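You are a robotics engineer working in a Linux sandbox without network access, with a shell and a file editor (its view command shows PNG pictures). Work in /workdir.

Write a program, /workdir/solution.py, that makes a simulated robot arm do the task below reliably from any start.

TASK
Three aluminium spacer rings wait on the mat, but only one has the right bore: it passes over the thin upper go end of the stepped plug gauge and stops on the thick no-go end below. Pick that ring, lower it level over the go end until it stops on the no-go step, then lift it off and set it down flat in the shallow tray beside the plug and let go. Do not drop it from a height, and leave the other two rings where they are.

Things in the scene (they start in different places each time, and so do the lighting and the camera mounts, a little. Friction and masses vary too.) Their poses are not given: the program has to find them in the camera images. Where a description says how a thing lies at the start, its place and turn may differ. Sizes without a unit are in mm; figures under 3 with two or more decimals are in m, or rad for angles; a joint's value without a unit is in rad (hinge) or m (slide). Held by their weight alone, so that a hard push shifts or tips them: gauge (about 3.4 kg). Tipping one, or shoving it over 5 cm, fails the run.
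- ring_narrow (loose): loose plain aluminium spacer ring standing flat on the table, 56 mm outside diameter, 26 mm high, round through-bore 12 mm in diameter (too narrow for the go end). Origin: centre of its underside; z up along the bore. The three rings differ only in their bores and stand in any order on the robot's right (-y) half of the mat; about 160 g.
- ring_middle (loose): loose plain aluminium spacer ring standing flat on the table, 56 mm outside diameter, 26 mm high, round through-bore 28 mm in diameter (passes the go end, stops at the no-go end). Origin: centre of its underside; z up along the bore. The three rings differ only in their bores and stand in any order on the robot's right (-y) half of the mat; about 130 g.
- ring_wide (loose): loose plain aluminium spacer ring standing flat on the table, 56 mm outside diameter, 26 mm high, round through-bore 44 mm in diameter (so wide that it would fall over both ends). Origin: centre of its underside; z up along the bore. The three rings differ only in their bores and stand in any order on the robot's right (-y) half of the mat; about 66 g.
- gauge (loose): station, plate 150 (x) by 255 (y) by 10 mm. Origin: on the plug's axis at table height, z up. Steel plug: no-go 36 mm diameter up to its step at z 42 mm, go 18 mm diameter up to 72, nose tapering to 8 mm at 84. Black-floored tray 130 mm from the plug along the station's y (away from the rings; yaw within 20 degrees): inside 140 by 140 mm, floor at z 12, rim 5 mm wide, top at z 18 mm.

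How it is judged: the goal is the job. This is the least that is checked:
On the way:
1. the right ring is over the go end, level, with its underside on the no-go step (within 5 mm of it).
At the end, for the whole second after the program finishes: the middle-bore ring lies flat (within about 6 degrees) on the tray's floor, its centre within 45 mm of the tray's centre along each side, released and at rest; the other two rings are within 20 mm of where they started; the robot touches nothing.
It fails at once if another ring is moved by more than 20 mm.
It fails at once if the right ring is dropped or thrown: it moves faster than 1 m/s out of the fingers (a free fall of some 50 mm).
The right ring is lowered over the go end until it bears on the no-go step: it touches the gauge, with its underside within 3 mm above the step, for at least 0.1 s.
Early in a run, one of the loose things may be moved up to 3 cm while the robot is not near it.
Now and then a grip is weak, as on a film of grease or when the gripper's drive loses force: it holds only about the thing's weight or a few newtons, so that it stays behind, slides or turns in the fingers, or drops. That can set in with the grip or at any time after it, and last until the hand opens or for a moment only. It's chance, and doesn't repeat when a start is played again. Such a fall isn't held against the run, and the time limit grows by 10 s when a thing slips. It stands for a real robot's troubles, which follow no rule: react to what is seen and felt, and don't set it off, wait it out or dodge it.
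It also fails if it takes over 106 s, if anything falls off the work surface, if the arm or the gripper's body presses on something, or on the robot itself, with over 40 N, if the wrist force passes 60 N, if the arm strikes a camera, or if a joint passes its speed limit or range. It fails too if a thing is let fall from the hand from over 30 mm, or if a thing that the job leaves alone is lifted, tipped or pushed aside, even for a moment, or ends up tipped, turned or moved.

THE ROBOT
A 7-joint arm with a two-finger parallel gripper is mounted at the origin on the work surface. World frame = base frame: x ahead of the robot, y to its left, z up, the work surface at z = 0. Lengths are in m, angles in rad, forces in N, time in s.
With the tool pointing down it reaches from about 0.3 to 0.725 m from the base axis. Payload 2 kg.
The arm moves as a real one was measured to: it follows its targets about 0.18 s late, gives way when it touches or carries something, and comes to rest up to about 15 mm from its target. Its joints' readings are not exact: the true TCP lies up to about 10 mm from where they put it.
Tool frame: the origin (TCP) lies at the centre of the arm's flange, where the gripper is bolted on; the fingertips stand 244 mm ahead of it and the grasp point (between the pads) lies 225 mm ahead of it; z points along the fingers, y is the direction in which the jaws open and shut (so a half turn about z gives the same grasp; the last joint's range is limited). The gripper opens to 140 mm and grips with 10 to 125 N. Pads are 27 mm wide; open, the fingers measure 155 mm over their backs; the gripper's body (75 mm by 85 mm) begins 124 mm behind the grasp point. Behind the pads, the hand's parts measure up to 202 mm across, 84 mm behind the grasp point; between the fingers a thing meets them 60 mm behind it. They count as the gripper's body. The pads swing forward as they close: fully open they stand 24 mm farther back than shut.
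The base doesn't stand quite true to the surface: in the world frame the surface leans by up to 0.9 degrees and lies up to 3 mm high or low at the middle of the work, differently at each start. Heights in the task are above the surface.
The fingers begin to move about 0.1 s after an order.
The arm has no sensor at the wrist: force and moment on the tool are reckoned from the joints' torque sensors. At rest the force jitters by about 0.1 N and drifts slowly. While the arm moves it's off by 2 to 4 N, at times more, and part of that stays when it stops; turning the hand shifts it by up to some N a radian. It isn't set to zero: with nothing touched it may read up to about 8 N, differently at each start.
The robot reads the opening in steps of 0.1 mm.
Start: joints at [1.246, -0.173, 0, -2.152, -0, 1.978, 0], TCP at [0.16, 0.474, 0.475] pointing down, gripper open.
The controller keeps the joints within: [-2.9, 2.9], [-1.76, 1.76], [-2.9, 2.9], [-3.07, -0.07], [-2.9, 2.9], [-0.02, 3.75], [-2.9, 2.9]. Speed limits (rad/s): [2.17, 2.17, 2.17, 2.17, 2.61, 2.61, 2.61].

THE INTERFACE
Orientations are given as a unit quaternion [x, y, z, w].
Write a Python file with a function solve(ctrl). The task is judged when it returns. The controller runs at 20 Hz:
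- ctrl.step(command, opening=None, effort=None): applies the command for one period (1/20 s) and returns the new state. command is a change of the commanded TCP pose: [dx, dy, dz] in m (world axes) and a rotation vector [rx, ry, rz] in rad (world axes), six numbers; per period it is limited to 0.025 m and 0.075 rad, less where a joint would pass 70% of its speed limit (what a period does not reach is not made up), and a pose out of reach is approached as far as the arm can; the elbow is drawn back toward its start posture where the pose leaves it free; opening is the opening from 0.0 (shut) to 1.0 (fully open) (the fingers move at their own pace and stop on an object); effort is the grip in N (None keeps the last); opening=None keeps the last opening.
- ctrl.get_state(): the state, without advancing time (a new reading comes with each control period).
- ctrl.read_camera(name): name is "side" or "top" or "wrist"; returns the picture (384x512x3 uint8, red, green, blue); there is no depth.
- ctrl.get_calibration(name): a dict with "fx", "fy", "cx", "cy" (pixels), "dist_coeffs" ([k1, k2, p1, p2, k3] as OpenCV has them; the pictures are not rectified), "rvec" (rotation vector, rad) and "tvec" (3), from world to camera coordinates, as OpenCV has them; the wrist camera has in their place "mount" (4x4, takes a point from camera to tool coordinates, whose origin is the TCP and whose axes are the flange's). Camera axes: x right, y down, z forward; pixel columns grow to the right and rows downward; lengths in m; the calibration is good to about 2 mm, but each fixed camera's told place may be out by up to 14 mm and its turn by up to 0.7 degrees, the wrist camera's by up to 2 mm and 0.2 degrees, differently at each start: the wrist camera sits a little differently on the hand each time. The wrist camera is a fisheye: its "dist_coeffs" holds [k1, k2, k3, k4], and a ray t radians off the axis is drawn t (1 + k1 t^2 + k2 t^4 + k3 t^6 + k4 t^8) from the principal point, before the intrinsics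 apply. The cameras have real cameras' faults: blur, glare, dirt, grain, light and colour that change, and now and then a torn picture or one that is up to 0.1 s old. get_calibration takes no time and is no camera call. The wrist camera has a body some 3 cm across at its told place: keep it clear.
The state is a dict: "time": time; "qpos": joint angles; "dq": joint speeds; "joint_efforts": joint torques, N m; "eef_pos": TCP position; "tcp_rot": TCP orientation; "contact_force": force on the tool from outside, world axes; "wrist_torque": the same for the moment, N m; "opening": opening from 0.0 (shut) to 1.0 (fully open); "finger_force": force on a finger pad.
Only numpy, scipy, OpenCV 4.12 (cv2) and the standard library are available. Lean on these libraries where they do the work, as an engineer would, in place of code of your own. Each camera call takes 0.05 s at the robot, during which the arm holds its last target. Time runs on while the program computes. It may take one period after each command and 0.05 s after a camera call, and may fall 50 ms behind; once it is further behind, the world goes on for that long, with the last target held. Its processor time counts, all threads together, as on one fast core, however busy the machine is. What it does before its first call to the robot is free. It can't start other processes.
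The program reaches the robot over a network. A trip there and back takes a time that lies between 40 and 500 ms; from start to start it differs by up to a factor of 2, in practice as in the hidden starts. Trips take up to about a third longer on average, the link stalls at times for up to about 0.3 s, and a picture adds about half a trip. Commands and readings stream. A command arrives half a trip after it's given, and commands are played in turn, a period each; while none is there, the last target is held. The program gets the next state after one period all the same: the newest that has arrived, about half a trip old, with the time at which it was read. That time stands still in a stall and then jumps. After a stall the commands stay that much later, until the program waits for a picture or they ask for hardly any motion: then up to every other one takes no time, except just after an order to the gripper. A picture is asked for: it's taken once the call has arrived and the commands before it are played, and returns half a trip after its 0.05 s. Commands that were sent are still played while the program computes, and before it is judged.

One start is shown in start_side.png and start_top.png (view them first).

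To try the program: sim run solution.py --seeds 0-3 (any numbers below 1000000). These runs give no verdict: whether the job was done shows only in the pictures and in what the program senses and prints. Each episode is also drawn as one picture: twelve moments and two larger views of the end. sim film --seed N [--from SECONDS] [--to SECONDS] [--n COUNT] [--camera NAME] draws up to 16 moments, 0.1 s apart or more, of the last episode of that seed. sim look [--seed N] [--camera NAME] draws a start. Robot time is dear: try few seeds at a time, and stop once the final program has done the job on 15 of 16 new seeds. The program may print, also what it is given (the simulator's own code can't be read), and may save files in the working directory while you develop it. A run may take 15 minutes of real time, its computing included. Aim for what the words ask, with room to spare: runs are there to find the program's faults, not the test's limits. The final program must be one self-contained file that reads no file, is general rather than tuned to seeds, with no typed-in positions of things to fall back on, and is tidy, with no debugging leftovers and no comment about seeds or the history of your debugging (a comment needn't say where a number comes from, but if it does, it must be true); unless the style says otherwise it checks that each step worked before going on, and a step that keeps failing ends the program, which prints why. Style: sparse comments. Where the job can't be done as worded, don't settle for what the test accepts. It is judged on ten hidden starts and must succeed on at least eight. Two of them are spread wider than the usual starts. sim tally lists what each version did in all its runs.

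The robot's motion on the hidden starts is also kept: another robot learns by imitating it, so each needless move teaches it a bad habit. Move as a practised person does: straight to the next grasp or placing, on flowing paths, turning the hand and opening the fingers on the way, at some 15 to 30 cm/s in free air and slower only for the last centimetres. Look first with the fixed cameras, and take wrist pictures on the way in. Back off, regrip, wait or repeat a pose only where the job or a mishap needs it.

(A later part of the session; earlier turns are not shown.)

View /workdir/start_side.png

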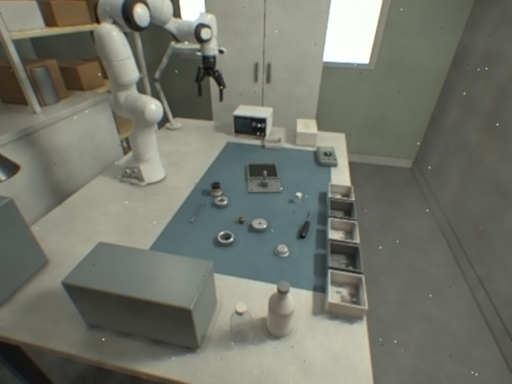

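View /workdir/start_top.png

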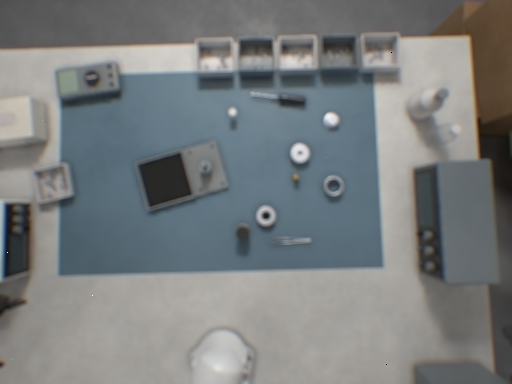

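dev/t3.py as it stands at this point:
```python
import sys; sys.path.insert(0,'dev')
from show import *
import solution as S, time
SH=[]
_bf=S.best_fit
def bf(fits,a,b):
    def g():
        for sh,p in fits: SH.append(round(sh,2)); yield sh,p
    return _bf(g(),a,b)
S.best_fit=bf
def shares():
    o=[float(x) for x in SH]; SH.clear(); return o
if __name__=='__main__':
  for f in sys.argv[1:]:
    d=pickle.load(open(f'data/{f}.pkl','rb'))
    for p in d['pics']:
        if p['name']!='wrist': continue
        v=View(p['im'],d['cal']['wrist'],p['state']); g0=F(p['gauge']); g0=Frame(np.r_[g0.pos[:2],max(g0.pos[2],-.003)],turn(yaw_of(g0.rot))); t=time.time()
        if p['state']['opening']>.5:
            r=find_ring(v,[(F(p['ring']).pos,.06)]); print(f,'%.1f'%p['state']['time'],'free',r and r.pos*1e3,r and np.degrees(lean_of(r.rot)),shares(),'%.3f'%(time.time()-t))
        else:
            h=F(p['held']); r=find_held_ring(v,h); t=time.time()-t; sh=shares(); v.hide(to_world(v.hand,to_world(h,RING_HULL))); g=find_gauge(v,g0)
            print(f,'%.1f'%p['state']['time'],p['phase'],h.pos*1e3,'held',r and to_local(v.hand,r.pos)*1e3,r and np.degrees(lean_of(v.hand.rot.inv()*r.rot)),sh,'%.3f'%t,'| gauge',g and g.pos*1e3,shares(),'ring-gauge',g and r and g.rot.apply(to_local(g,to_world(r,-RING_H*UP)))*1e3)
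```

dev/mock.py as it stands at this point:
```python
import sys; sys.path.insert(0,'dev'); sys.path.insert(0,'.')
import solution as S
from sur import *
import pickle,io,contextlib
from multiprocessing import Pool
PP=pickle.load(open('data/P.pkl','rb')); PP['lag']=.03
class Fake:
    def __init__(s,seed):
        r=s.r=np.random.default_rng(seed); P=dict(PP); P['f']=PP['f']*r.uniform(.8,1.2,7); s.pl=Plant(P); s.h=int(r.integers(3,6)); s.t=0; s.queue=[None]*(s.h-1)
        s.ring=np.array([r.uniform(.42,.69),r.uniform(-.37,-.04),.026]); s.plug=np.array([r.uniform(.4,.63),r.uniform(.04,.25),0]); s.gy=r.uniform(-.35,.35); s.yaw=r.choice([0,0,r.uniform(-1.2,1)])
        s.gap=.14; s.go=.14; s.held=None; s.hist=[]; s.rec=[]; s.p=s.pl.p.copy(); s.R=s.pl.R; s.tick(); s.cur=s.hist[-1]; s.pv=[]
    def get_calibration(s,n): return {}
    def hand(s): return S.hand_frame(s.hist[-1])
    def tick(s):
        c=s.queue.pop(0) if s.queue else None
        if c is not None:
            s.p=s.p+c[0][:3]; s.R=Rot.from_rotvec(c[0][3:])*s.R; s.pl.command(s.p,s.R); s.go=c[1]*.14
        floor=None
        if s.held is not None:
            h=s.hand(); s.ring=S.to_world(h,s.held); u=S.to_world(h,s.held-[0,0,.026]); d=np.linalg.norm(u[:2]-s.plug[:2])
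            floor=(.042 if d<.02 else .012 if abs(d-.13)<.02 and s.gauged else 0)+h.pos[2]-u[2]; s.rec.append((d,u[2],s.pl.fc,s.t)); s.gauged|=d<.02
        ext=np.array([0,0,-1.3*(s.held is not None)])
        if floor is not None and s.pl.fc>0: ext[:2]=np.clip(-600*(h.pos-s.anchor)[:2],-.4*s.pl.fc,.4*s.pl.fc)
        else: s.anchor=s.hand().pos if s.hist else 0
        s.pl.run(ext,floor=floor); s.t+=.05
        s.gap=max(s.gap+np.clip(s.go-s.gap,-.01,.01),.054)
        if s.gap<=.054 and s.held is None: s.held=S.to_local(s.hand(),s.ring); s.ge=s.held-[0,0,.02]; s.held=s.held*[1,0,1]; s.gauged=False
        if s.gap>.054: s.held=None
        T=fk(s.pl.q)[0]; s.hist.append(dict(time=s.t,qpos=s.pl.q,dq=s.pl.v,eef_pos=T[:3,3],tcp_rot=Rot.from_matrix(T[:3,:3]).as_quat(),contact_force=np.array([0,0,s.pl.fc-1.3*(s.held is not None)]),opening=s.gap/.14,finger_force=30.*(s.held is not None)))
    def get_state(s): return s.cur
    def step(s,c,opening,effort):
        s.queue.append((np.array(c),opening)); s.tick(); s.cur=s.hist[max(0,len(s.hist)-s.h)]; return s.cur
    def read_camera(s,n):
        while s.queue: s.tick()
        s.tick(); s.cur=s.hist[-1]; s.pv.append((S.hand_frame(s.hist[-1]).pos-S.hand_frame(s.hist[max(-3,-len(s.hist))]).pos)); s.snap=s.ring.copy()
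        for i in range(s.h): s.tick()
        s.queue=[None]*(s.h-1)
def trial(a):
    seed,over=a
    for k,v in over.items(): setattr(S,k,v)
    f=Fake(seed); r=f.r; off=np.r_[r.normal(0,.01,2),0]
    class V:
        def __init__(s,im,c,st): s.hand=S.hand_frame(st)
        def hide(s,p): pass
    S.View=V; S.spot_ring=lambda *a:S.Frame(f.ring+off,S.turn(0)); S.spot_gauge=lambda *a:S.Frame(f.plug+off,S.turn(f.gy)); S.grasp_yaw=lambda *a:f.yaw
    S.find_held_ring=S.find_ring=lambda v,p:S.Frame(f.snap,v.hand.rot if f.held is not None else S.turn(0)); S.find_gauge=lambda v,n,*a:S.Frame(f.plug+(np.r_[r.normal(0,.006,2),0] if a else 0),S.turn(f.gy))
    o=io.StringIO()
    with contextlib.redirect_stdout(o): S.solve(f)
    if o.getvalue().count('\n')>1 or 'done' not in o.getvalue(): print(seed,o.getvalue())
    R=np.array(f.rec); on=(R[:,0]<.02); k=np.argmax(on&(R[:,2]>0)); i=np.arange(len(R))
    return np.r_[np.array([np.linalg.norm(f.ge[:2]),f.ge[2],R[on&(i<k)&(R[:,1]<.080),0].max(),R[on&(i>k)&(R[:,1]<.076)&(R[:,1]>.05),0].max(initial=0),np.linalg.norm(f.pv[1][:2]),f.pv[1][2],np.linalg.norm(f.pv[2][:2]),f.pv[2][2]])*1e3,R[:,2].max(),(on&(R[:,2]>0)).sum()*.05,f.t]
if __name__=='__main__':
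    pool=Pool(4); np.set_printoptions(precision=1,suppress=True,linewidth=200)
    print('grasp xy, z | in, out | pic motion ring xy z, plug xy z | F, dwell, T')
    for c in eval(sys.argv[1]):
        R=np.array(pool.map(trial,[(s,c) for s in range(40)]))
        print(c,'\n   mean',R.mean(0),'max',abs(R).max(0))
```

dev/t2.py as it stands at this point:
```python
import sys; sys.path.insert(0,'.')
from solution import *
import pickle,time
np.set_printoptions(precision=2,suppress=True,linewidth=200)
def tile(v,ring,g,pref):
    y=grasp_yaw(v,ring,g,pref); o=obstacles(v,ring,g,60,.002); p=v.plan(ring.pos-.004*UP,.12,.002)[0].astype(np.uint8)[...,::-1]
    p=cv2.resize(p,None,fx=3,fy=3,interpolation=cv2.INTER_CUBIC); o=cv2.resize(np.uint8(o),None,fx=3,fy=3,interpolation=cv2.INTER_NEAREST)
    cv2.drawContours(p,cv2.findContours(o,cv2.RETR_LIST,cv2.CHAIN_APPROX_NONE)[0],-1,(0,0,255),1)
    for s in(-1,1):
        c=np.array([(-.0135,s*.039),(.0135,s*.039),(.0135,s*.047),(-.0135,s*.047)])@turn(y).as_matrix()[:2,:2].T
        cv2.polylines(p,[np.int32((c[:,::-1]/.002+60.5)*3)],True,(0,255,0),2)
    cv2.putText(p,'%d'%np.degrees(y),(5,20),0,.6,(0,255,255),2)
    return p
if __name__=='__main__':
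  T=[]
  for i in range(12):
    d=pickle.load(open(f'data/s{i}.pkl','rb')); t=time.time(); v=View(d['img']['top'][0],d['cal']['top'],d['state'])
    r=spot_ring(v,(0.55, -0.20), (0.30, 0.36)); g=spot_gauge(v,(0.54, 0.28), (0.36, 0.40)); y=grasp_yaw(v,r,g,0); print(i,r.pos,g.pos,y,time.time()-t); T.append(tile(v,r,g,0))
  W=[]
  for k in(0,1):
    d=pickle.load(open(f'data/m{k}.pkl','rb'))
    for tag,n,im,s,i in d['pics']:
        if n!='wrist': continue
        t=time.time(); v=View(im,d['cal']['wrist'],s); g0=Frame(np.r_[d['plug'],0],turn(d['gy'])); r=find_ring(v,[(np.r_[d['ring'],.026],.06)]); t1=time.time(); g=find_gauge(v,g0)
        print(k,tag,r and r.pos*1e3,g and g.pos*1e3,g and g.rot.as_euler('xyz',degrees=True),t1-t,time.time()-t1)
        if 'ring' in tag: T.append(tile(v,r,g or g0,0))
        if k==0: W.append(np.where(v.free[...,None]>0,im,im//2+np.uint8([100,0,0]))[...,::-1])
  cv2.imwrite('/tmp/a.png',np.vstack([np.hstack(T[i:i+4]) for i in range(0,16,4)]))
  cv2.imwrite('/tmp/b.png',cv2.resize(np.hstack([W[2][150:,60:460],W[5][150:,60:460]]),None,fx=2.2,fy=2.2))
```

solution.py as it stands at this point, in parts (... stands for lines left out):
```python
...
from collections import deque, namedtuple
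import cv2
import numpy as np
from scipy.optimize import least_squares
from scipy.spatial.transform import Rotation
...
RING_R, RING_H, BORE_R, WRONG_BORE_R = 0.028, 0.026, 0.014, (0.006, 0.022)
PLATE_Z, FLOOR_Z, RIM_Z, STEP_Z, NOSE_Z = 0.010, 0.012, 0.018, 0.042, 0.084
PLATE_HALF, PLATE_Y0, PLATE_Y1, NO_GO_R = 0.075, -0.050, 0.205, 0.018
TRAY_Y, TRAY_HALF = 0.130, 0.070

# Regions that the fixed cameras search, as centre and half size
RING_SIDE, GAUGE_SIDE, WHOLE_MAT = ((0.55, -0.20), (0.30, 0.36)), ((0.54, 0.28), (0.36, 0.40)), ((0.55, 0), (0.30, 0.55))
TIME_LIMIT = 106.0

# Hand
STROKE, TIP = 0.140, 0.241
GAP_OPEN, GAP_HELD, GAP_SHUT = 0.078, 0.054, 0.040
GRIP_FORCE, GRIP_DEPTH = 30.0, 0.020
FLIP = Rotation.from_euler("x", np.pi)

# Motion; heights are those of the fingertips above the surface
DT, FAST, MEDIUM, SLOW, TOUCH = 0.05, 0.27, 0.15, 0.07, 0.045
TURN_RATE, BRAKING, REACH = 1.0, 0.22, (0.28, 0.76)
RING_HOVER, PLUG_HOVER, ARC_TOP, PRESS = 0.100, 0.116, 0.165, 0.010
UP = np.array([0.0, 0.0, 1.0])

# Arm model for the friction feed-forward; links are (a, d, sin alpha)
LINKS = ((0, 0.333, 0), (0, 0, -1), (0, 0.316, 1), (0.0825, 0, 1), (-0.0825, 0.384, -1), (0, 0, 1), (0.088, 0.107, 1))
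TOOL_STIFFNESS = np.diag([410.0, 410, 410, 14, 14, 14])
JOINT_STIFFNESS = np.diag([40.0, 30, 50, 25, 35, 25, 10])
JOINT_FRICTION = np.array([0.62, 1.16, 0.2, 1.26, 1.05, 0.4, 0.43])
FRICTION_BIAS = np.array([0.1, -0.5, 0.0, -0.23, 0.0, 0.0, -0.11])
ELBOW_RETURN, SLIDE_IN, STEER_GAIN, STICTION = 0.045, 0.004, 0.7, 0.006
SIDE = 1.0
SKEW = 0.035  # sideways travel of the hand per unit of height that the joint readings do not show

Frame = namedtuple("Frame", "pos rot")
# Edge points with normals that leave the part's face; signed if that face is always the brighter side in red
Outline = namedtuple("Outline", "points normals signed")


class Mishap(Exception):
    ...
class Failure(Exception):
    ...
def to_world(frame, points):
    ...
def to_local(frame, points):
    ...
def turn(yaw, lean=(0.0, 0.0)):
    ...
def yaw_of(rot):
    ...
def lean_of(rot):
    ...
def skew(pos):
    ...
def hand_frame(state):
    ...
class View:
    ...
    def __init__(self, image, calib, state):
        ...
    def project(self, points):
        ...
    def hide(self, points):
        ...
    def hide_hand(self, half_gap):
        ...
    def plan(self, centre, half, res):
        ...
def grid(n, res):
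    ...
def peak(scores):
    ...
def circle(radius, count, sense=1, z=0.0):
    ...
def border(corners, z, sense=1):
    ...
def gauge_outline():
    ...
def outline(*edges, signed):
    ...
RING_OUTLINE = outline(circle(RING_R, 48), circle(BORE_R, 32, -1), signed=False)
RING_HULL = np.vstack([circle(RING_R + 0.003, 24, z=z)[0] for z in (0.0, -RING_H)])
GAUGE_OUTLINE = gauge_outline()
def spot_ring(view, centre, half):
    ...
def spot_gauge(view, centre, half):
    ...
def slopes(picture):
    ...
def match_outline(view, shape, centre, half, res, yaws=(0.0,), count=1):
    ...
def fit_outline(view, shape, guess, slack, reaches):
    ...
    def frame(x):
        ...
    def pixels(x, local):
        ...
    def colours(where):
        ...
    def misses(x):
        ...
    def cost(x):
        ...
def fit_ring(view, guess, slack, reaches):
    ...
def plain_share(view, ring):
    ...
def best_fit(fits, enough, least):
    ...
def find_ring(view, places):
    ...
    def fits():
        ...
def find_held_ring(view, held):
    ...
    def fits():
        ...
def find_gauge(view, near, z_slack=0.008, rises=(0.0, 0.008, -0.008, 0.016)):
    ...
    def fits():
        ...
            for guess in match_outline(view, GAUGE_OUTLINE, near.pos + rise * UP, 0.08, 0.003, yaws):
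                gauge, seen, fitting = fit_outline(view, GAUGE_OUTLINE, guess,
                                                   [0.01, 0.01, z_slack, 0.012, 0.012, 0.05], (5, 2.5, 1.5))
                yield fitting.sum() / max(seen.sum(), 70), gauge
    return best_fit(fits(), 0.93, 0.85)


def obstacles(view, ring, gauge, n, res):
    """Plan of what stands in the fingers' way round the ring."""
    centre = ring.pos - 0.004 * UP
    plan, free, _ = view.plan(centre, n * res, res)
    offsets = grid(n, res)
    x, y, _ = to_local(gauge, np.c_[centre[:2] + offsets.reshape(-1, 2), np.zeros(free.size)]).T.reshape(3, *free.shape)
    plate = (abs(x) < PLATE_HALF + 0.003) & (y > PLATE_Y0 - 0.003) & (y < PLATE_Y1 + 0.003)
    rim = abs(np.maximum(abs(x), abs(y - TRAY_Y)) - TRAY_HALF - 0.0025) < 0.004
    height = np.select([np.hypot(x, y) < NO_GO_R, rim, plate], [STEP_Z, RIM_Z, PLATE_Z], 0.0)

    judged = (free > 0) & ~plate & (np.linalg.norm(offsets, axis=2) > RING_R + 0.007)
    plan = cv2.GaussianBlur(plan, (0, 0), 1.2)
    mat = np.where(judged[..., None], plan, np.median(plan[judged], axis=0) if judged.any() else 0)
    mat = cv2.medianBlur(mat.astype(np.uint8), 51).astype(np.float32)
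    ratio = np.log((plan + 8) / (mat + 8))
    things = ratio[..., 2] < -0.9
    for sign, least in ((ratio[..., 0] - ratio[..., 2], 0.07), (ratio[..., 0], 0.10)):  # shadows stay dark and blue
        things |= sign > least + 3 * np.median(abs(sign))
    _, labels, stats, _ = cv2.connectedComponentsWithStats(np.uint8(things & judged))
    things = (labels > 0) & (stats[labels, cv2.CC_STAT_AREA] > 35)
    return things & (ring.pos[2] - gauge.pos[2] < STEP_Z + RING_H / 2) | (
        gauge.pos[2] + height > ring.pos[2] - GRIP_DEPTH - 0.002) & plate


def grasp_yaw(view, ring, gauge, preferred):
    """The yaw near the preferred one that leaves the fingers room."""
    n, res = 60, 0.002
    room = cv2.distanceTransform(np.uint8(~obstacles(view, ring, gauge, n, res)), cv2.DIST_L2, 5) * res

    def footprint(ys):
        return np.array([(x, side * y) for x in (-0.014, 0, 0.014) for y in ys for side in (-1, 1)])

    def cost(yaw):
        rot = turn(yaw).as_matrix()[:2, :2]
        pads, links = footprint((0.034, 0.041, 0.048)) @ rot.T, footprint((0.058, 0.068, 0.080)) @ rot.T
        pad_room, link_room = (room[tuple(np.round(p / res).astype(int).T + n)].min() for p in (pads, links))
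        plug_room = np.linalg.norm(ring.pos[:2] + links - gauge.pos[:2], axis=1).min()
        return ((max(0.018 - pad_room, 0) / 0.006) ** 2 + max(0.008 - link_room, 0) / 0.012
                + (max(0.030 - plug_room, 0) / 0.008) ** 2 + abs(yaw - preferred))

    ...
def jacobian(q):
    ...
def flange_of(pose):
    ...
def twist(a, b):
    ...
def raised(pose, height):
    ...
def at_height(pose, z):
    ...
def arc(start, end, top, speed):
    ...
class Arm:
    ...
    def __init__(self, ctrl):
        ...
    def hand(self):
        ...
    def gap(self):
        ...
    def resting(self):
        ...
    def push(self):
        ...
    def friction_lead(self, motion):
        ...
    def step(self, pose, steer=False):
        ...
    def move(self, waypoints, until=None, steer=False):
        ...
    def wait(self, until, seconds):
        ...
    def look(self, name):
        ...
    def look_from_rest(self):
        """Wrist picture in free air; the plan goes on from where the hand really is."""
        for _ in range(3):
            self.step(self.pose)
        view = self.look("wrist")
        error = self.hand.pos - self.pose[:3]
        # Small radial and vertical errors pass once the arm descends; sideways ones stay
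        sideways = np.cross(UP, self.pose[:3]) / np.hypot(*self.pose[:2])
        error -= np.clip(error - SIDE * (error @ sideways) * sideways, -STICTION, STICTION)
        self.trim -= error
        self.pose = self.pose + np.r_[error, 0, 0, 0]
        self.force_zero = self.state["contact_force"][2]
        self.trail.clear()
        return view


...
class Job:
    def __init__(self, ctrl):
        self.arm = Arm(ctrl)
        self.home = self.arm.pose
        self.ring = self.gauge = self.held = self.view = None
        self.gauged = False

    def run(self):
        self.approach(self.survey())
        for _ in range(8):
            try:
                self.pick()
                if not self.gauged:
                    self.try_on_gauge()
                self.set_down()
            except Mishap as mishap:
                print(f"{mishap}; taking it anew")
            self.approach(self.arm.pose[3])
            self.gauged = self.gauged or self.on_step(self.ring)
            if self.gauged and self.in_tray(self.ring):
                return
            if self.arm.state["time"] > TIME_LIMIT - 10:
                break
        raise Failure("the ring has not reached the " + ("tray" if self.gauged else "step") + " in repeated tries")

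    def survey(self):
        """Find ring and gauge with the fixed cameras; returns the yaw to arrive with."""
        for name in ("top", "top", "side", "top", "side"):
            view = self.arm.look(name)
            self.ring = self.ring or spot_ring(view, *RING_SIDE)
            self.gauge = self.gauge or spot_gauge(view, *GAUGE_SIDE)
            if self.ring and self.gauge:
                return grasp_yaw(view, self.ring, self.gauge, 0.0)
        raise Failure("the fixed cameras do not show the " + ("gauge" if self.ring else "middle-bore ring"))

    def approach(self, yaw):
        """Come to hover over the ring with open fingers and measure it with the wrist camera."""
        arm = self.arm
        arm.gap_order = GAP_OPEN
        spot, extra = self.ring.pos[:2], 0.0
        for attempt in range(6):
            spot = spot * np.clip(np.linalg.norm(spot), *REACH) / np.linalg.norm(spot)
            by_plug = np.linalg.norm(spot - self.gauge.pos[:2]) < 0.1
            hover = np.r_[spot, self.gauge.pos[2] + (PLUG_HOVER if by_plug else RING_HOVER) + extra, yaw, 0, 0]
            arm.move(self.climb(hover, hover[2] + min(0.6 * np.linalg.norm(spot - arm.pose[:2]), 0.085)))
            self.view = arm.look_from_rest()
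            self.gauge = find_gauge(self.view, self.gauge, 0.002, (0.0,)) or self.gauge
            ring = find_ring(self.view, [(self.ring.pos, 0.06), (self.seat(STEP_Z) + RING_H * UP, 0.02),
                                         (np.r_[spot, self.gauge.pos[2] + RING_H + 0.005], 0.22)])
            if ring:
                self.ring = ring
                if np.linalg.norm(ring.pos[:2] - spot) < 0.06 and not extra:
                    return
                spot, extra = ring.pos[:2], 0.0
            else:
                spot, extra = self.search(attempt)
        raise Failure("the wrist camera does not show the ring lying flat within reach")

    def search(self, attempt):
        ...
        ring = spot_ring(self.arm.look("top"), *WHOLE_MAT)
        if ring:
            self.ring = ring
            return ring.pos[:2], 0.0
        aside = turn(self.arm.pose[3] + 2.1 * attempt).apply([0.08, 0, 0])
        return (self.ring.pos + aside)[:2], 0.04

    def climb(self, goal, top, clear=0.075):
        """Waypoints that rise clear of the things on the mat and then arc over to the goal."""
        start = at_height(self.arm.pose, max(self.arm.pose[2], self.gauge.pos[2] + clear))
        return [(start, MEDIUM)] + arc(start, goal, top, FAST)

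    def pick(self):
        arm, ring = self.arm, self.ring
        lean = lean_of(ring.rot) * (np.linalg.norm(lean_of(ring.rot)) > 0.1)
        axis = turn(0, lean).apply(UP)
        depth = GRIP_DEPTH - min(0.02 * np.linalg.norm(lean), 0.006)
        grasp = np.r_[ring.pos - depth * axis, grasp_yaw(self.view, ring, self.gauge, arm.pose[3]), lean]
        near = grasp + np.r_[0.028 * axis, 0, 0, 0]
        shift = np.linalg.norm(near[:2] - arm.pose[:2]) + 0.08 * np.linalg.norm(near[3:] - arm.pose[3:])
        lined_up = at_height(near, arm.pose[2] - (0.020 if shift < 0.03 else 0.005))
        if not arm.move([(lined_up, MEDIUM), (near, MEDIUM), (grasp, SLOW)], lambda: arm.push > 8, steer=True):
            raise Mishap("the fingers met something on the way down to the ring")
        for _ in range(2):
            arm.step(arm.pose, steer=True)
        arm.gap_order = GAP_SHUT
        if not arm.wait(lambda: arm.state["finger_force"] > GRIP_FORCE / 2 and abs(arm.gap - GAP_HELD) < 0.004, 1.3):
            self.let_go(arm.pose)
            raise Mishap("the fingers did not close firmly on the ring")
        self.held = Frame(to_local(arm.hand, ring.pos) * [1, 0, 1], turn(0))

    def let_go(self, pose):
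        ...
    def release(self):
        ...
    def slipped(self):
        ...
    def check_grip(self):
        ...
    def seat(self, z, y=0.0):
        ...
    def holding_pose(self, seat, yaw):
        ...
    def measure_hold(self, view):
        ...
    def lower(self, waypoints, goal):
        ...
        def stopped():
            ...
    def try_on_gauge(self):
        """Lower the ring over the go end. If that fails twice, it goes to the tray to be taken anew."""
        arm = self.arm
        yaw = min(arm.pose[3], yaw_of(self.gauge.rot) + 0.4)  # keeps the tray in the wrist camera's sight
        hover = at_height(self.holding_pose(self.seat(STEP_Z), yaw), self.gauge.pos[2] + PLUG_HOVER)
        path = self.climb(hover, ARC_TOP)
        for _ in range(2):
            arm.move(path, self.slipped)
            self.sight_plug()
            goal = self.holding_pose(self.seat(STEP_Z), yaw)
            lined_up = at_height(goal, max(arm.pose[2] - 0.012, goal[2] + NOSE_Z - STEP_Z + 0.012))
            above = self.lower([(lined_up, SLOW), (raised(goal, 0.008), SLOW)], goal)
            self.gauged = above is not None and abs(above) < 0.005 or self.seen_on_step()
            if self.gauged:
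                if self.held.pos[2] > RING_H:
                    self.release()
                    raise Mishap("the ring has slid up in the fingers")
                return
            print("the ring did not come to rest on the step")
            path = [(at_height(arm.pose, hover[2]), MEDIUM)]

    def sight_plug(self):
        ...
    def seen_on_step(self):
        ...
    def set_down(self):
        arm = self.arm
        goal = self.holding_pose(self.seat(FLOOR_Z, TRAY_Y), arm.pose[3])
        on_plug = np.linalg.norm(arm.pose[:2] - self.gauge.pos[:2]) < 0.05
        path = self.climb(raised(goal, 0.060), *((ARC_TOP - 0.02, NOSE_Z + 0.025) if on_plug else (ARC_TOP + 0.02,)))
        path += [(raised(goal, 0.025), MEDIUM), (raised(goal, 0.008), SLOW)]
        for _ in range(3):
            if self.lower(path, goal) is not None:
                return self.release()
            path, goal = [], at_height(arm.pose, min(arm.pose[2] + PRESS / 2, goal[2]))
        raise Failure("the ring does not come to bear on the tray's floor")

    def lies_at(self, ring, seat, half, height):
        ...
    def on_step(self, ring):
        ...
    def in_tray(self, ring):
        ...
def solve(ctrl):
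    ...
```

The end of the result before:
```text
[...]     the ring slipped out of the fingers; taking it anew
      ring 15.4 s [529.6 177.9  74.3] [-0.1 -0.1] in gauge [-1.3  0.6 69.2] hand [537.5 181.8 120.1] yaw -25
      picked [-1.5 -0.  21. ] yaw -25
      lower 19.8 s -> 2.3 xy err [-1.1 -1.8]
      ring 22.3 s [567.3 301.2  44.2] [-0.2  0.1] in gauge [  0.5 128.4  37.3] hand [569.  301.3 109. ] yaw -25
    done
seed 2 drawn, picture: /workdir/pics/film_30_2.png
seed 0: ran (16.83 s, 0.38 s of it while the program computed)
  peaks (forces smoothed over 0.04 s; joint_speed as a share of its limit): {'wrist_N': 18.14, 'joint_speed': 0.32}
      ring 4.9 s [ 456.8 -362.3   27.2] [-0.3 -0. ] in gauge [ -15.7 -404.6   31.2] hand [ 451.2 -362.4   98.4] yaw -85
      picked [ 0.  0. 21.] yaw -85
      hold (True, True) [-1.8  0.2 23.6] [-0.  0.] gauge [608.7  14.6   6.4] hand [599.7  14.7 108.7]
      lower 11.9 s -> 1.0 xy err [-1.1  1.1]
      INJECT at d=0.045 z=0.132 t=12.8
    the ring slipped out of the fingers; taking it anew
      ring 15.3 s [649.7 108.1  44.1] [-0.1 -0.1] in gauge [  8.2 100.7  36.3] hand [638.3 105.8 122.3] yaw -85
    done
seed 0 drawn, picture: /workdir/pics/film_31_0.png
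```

```bash
cd /workdir; sim film --seed 3 --from 8.3 --to 11.3 --n 16 --camera top; cat > dev/t5.py <<'E'
import sys; sys.path.insert(0,'/workdir/dev')
from t3 import *
from t2 import tile
T=[]
for f in sys.argv[1:]:
    d=pickle.load(open(f'data/{f}.pkl','rb')); p=d['pics'][0]; v=View(p['im'],d['cal']['top'],p['state']); r=spot_ring(v,*RING_SIDE); g=spot_gauge(v,*GAUGE_SIDE); T.append(tile(v,r,g,0))
    p=[p for p in d['pics'] if p['name']=='wrist'][0]; v=View(p['im'],d['cal']['wrist'],p['state']); g=find_gauge(v,g,.002,(0,)) or g; r=find_ring(v,[(r.pos,.06)]); T.append(tile(v,r,g,yaw_of(v.hand.rot)))
sheet(T,'/tmp/a.png',6 if len(T)>12 else 4)
E
python3 dev/t5.py d_0 c_1 c_7 c_8 c_6 c_5
```

View /tmp/a.png

```text
picture: /workdir/pics/part_0_3.png
```

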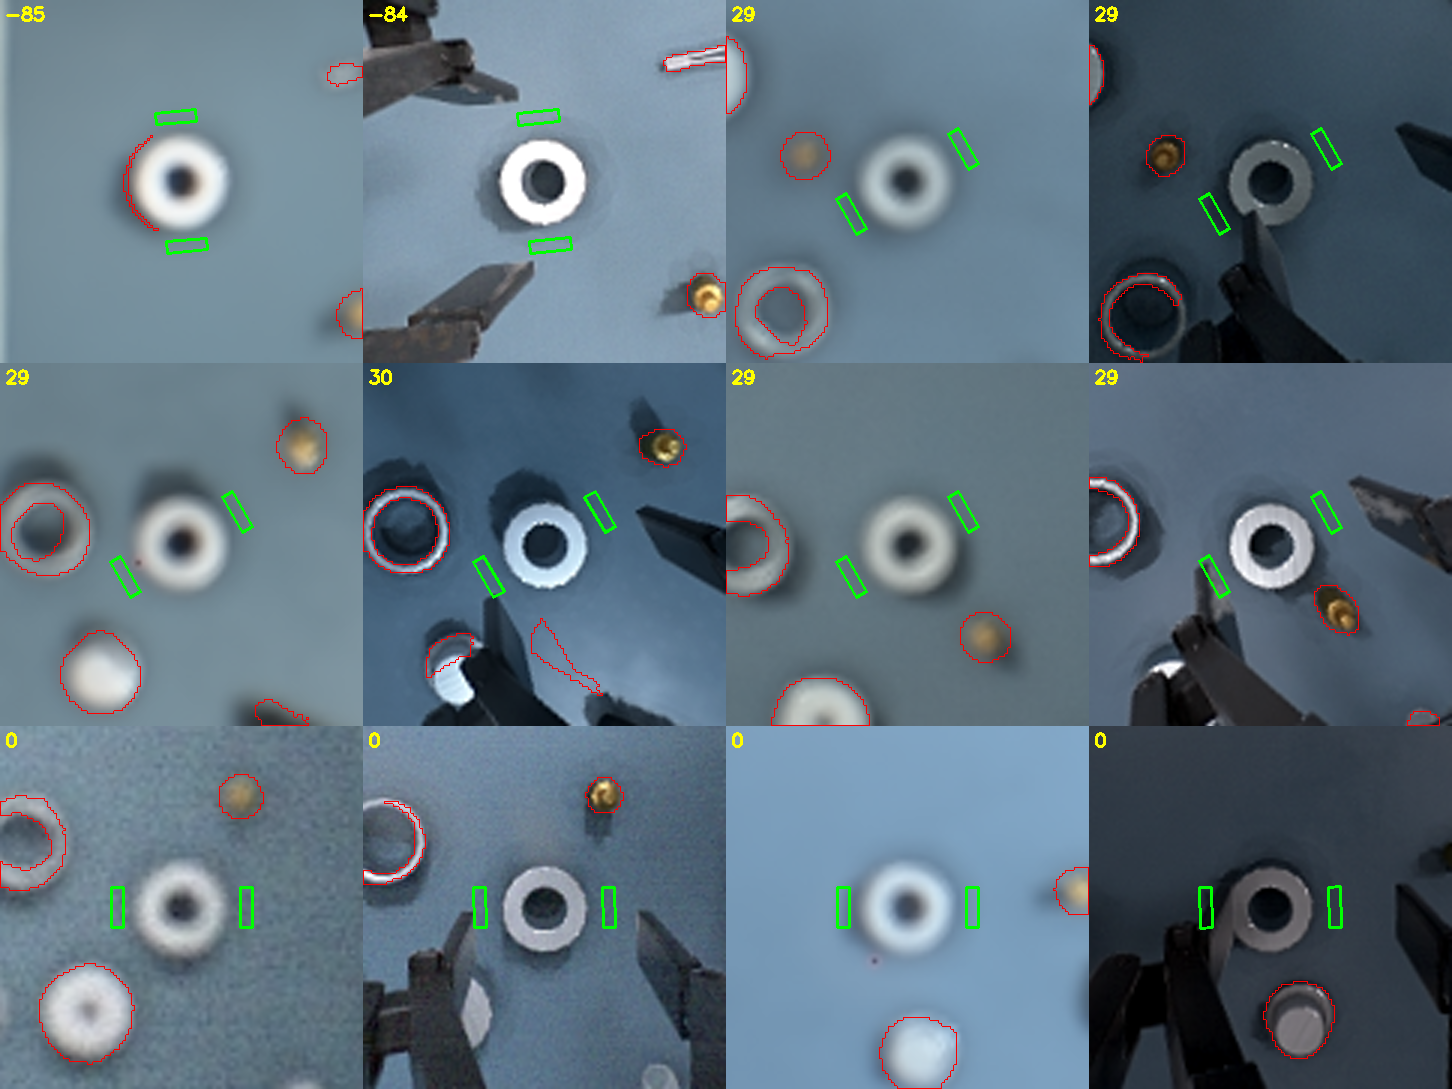

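View /workdir/pics/part_0_3.png

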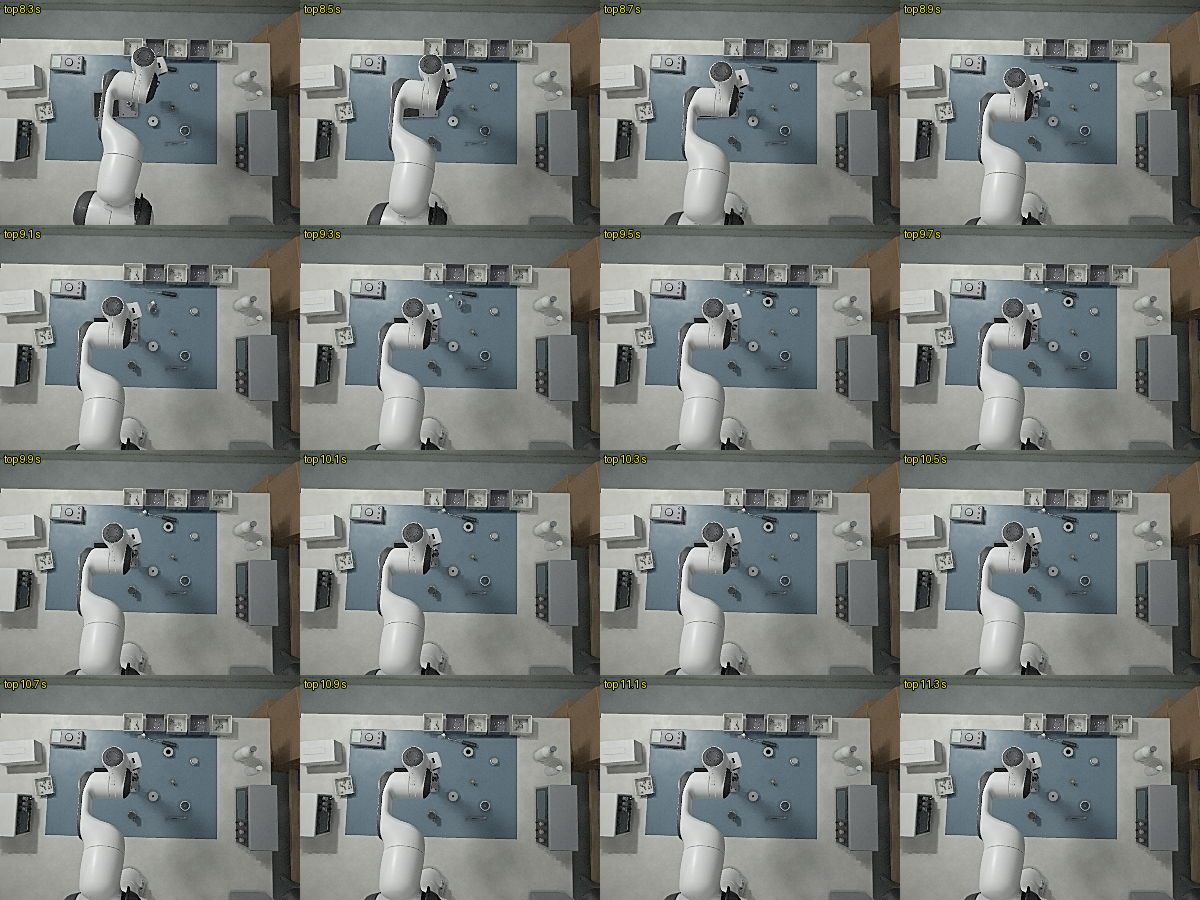

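```bash
cd /workdir; python3 - <<'E'
s=open('solution.py').read()
def rep(a,b):
    global s
    assert s.count(a)==1,(s.count(a),a); s=s.replace(a,b)
a=s.index("def obstacles"); b=s.index("    def footprint")
s=s[:a]+'''def misplacement(overview, view, ring):
    """Shift that takes what a fixed camera saw round the ring to where the wrist camera sees it."""
    res, n, reach = 0.004, 50, 12

    def blobs(source, half):
        plan, free, _ = source.plan(ring.pos, half * res, res)
        red = np.log(plan[..., 0] + 8)
        fine, broad = (cv2.GaussianBlur(red * free, (0, 0), sigma) / (cv2.GaussianBlur(np.float32(free), (0, 0), sigma)
                                                                      + 1e-6) for sigma in (1.0, 4.0))
        return np.float32(np.clip(fine - broad, 0, 0.15) * free)

    near = blobs(view, n) * (np.linalg.norm(grid(n, res), axis=2) > RING_R + 0.015)  # the ring may have been moved
    score, index = peak(cv2.matchTemplate(blobs(overview, n + reach), near, cv2.TM_CCOEFF_NORMED))
    print(round(score,2),end=' ')
    return np.r_[(reach - index) * res, 0] if score > 0.25 else np.zeros(3)


def clutter(view, ring, on_plate, res):
    """Plan round the ring of what stands out from the mat, and of where the camera could tell."""
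    n = len(on_plate) // 2
    plan, free, _ = view.plan(ring.pos - 0.004 * UP, n * res, res)
    beyond = np.linalg.norm(grid(n, res), axis=2) - RING_R
    judged = (free > 0) & ~on_plate & (beyond > 0.007)
    plan = cv2.GaussianBlur(plan, (0, 0), 1.2)
    mat = np.where(judged[..., None], plan, np.median(plan[judged], axis=0) if judged.any() else 0)
    ratio = np.log((plan + 8) / (cv2.medianBlur(np.uint8(mat), 51) + 8.0))
    things = ratio[..., 2] < -0.9
    for sign, least in ((ratio[..., 0] - ratio[..., 2], 0.07), (ratio[..., 0], 0.10)):  # shadows stay dark and blue
        things |= sign > least + 3 * np.median(abs(sign))
    count, labels = cv2.connectedComponents(np.uint8(things & judged))
    areas = np.bincount(labels[beyond > 0.013], minlength=count)
    return (labels > 0) & (areas[labels] > 25), judged


def obstacles(views, ring, gauge, n, res):
    """Plan of what stands in the fingers' way round the ring; later views fill in what earlier ones hide."""
    spots = ring.pos + np.pad(grid(n, res), ((0, 0), (0, 0), (0, 1)))
    x, y, z = np.moveaxis(to_local(gauge, spots.reshape(-1, 3)).reshape(spots.shape), -1, 0)
    on_plate = (abs(x) < PLATE_HALF + 0.003) & (y > PLATE_Y0 - 0.003) & (y < PLATE_Y1 + 0.003)
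    on_rim = abs(np.maximum(abs(x), abs(y - TRAY_Y)) - TRAY_HALF - 0.0025) < 0.004
    height = np.select([np.hypot(x, y) < NO_GO_R, on_rim], [STEP_Z, RIM_Z], PLATE_Z)
    blocked, open_question = on_plate & (height > z - GRIP_DEPTH - 0.002), z < STEP_Z + RING_H - 0.01
    for view in views:
        things, judged = clutter(view, ring, on_plate, res)
        blocked |= things & open_question
        open_question &= ~judged
    return blocked


def grasp_yaw(views, ring, gauge, preferred):
    """The yaw near the preferred one that leaves the fingers room."""
    n, res = 60, 0.002
    room = cv2.distanceTransform(np.uint8(~obstacles(views, ring, gauge, n, res)), cv2.DIST_L2, 5) * res

'''+s[b:]
open('solution.py','w').write(s)
E
python3 - <<'E'
import sys; sys.path.insert(0,'/workdir/dev')
from t3 import *
import time
for f in 'a_0 d_0 b_4 a_4 b_2 d_2 c_3 c_1 c_5 c_6 c_7 c_8'.split():
    d=pickle.load(open(f'data/{f}.pkl','rb')); p=d['pics'][0]; o=View(p['im'],d['cal']['top'],p['state']); r0=spot_ring(o,*RING_SIDE); g0=spot_gauge(o,*GAUGE_SIDE)
    p=d['pics'][1]; v=View(p['im'],d['cal']['wrist'],p['state']); r=find_ring(v,[(r0.pos,.06)]); t=time.time()
    print(f,misplacement(o,v,r)*1e3,'%.3f'%(time.time()-t),'ring',(r.pos-r0.pos)[:2]*1e3,'gauge',(d['pics'][-1]['gauge'][0]-g0.pos)[:2]*1e3)
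E
```

```text
0.42 a_0 [ -8. -12.   0.] 0.006 ring [8.  3.7] gauge [ -5.3 -15.5]
0.41 d_0 [ -8. -12.   0.] 0.005 ring [ 4.8 -0.3] gauge [ -4.8 -16. ]
0.28 b_4 [ 24. -16.   0.] 0.006 ring [15.2 -8.5] gauge [17.9 -9. ]
0.26 a_4 [ 24. -12.   0.] 0.005 ring [16.1 -7.3] gauge [19.2 -8.9]
0.27 b_2 [ -8. -12.   0.] 0.006 ring [ -6.7 -12.4] gauge [ 1.3 14.3]
0.26 d_2 [ -8. -12.   0.] 0.005 ring [ -6.5 -12.8] gauge [ 0.9 14.8]
0.27 c_3 [0. 0. 0.] 0.005 ring [ 1.7 -2.2] gauge [ 7.3 -1.5]
0.47 c_1 [ 16. -32.   0.] 0.007 ring [ 16.8 -28.7] gauge [ 21.2 -22.6]
0.47 c_5 [  0. -12.   0.] 0.006 ring [ 23.8 -24.2] gauge [ 1.2 -5.2]
0.24 c_6 [0. 0. 0.] 0.010 ring [ 8.1 -4.5] gauge [10.  -5.3]
0.62 c_7 [ 4. -4.  0.] 0.006 ring [ 1.4 -5.7] gauge [38.6 -0.5]
0.39 c_8 [4. 0. 0.] 0.007 ring [22.   5.9] gauge [ 8.  -3.8]
```

```bash
cd /workdir; python3 - <<'E'
s=open('solution.py').read()
def rep(a,b):
    global s
    assert s.count(a)==1,(s.count(a),a); s=s.replace(a,b)
rep("    print(round(score,2),end=' ')\n","")
rep("return np.r_[(reach - index) * res, 0] if score > 0.25 else np.zeros(3)","return np.r_[(reach - index) * res, 0] if score > 0.2 else None")
rep("where the wrist camera sees it.\"\"\"","where the wrist camera sees it, or None.\"\"\"")
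rep("        self.approach(self.survey())\n","        self.come_to_ring()\n")
a=s.index("    def survey(self):"); b=s.index("    def approach(")
s=s[:a]+'''    def survey(self):
        """Find ring and gauge with the fixed cameras."""
        for name in ("top", "top", "side", "top", "side"):
            view = self.arm.look(name)
            self.overview = self.overview or view
            self.ring = self.ring or spot_ring(view, *RING_SIDE)
            self.gauge = self.gauge or spot_gauge(view, *GAUGE_SIDE)
            if self.ring and self.gauge:
                return
        raise Failure("the fixed cameras do not show the " + ("gauge" if self.ring else "middle-bore ring"))

    def come_to_ring(self):
        """Make the first approach and bring the overview into line with what the wrist camera sees."""
        ring, gauge = self.ring, self.gauge
        self.approach(grasp_yaw([self.overview], ring, gauge, 0.0))
        shift = misplacement(self.overview, self.view, self.ring)
        if shift is None:
            shift = (self.ring.pos - ring.pos) * [1, 1, 0]
        self.overview.eye += shift
        if self.gauge is gauge:
            self.gauge = Frame(gauge.pos + shift, gauge.rot)

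'''+s[b:]
rep("    def run(self):\n","    def run(self):\n        self.survey()\n")
rep("self.ring = self.gauge = self.held = self.view = None","self.ring = self.gauge = self.held = self.view = self.overview = None")
rep("        grasp = np.r_[ring.pos - depth * axis, grasp_yaw(self.view, ring, self.gauge, arm.pose[3]), lean]","        yaw = grasp_yaw([self.view, self.overview], ring, self.gauge, arm.pose[3])\n        grasp = np.r_[ring.pos - depth * axis, yaw, lean]")
rep("= 0.078, 0.054, 0.040","= 0.075, 0.054, 0.040")
rep("footprint((0.034, 0.041, 0.048))","footprint((0.033, 0.040, 0.046))")
rep("SIDE = 1.0\n",""); rep("SIDE * (error @ sideways)","0.6 * (error @ sideways)")
rep("sideways ones stay","sideways ones mostly stay")
rep("0.165, 0.010","0.140, 0.010")
rep("clear=0.075","clear=0.080")
rep("*((ARC_TOP - 0.02, NOSE_Z + 0.025) if on_plug else (ARC_TOP + 0.02,)))","*((ARC_TOP, NOSE_Z + 0.025) if on_plug else (ARC_TOP + 0.045,)))")
rep("path = self.climb(hover, ARC_TOP)","path = self.climb(hover, self.gauge.pos[2] + ARC_TOP)")
open('solution.py','w').write(s)
s=open('dev/mock.py').read()
s=s.replace("s.hand=S.hand_frame(st)","s.hand=S.hand_frame(st); s.eye=np.zeros(3)").replace("S.View=V;","S.View=V; S.misplacement=lambda *a:None;")
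open('dev/mock.py','w').write(s)
s=open('dev/t2.py').read()
s=s.replace("def tile(v,ring,g,pref):\n    y=grasp_yaw(v,ring,g,pref); o=obstacles(v,ring,g,60,.002);","def tile(vs,ring,g,pref):\n    v=vs[0]; y=grasp_yaw(vs,ring,g,pref); o=obstacles(vs,ring,g,60,.002);").replace(".039",".0375").replace(".047",".045")
open('dev/t2.py','w').write(s)
s=open('dev/t5.py').read()
s=s.replace("T.append(tile(v,r,g,0))","T.append(tile([v],r,g,0)); o=v").replace("T.append(tile(v,r,g,yaw_of","sh=misplacement(o,v,r); o.eye+=0 if sh is None else sh; T.append(tile([v,o],r,g,yaw_of")
open('dev/t5.py','w').write(s)
E
export OMP_NUM_THREADS=1 OPENBLAS_NUM_THREADS=1;python3 dev/mock.py "[dict(ARC_TOP=a) for a in(.14,.165)]"; python3 dev/t5.py d_0 c_1 c_7 c_8 c_6 c_5 b_4 b_2 c_3
```

View /tmp/a.png

```text
grasp xy, z | in, out | pic motion ring xy z, plug xy z | F, dwell, T
{'ARC_TOP': 0.14} 
   mean [ 1.   1.8  1.8  2.1  0.6  0.2  0.8 -0.   7.1  0.8 16.3] max [ 2.1  2.6  3.4  3.4  1.2  0.6  1.3  1.1  8.   0.9 18.4]
{'ARC_TOP': 0.165} 
   mean [ 1.   1.8  1.7  2.1  0.6  0.2  0.7  0.1  7.1  0.8 16.5] max [ 2.1  2.6  3.4  3.5  1.2  0.6  1.7  0.4  8.   1.  18.5]
```

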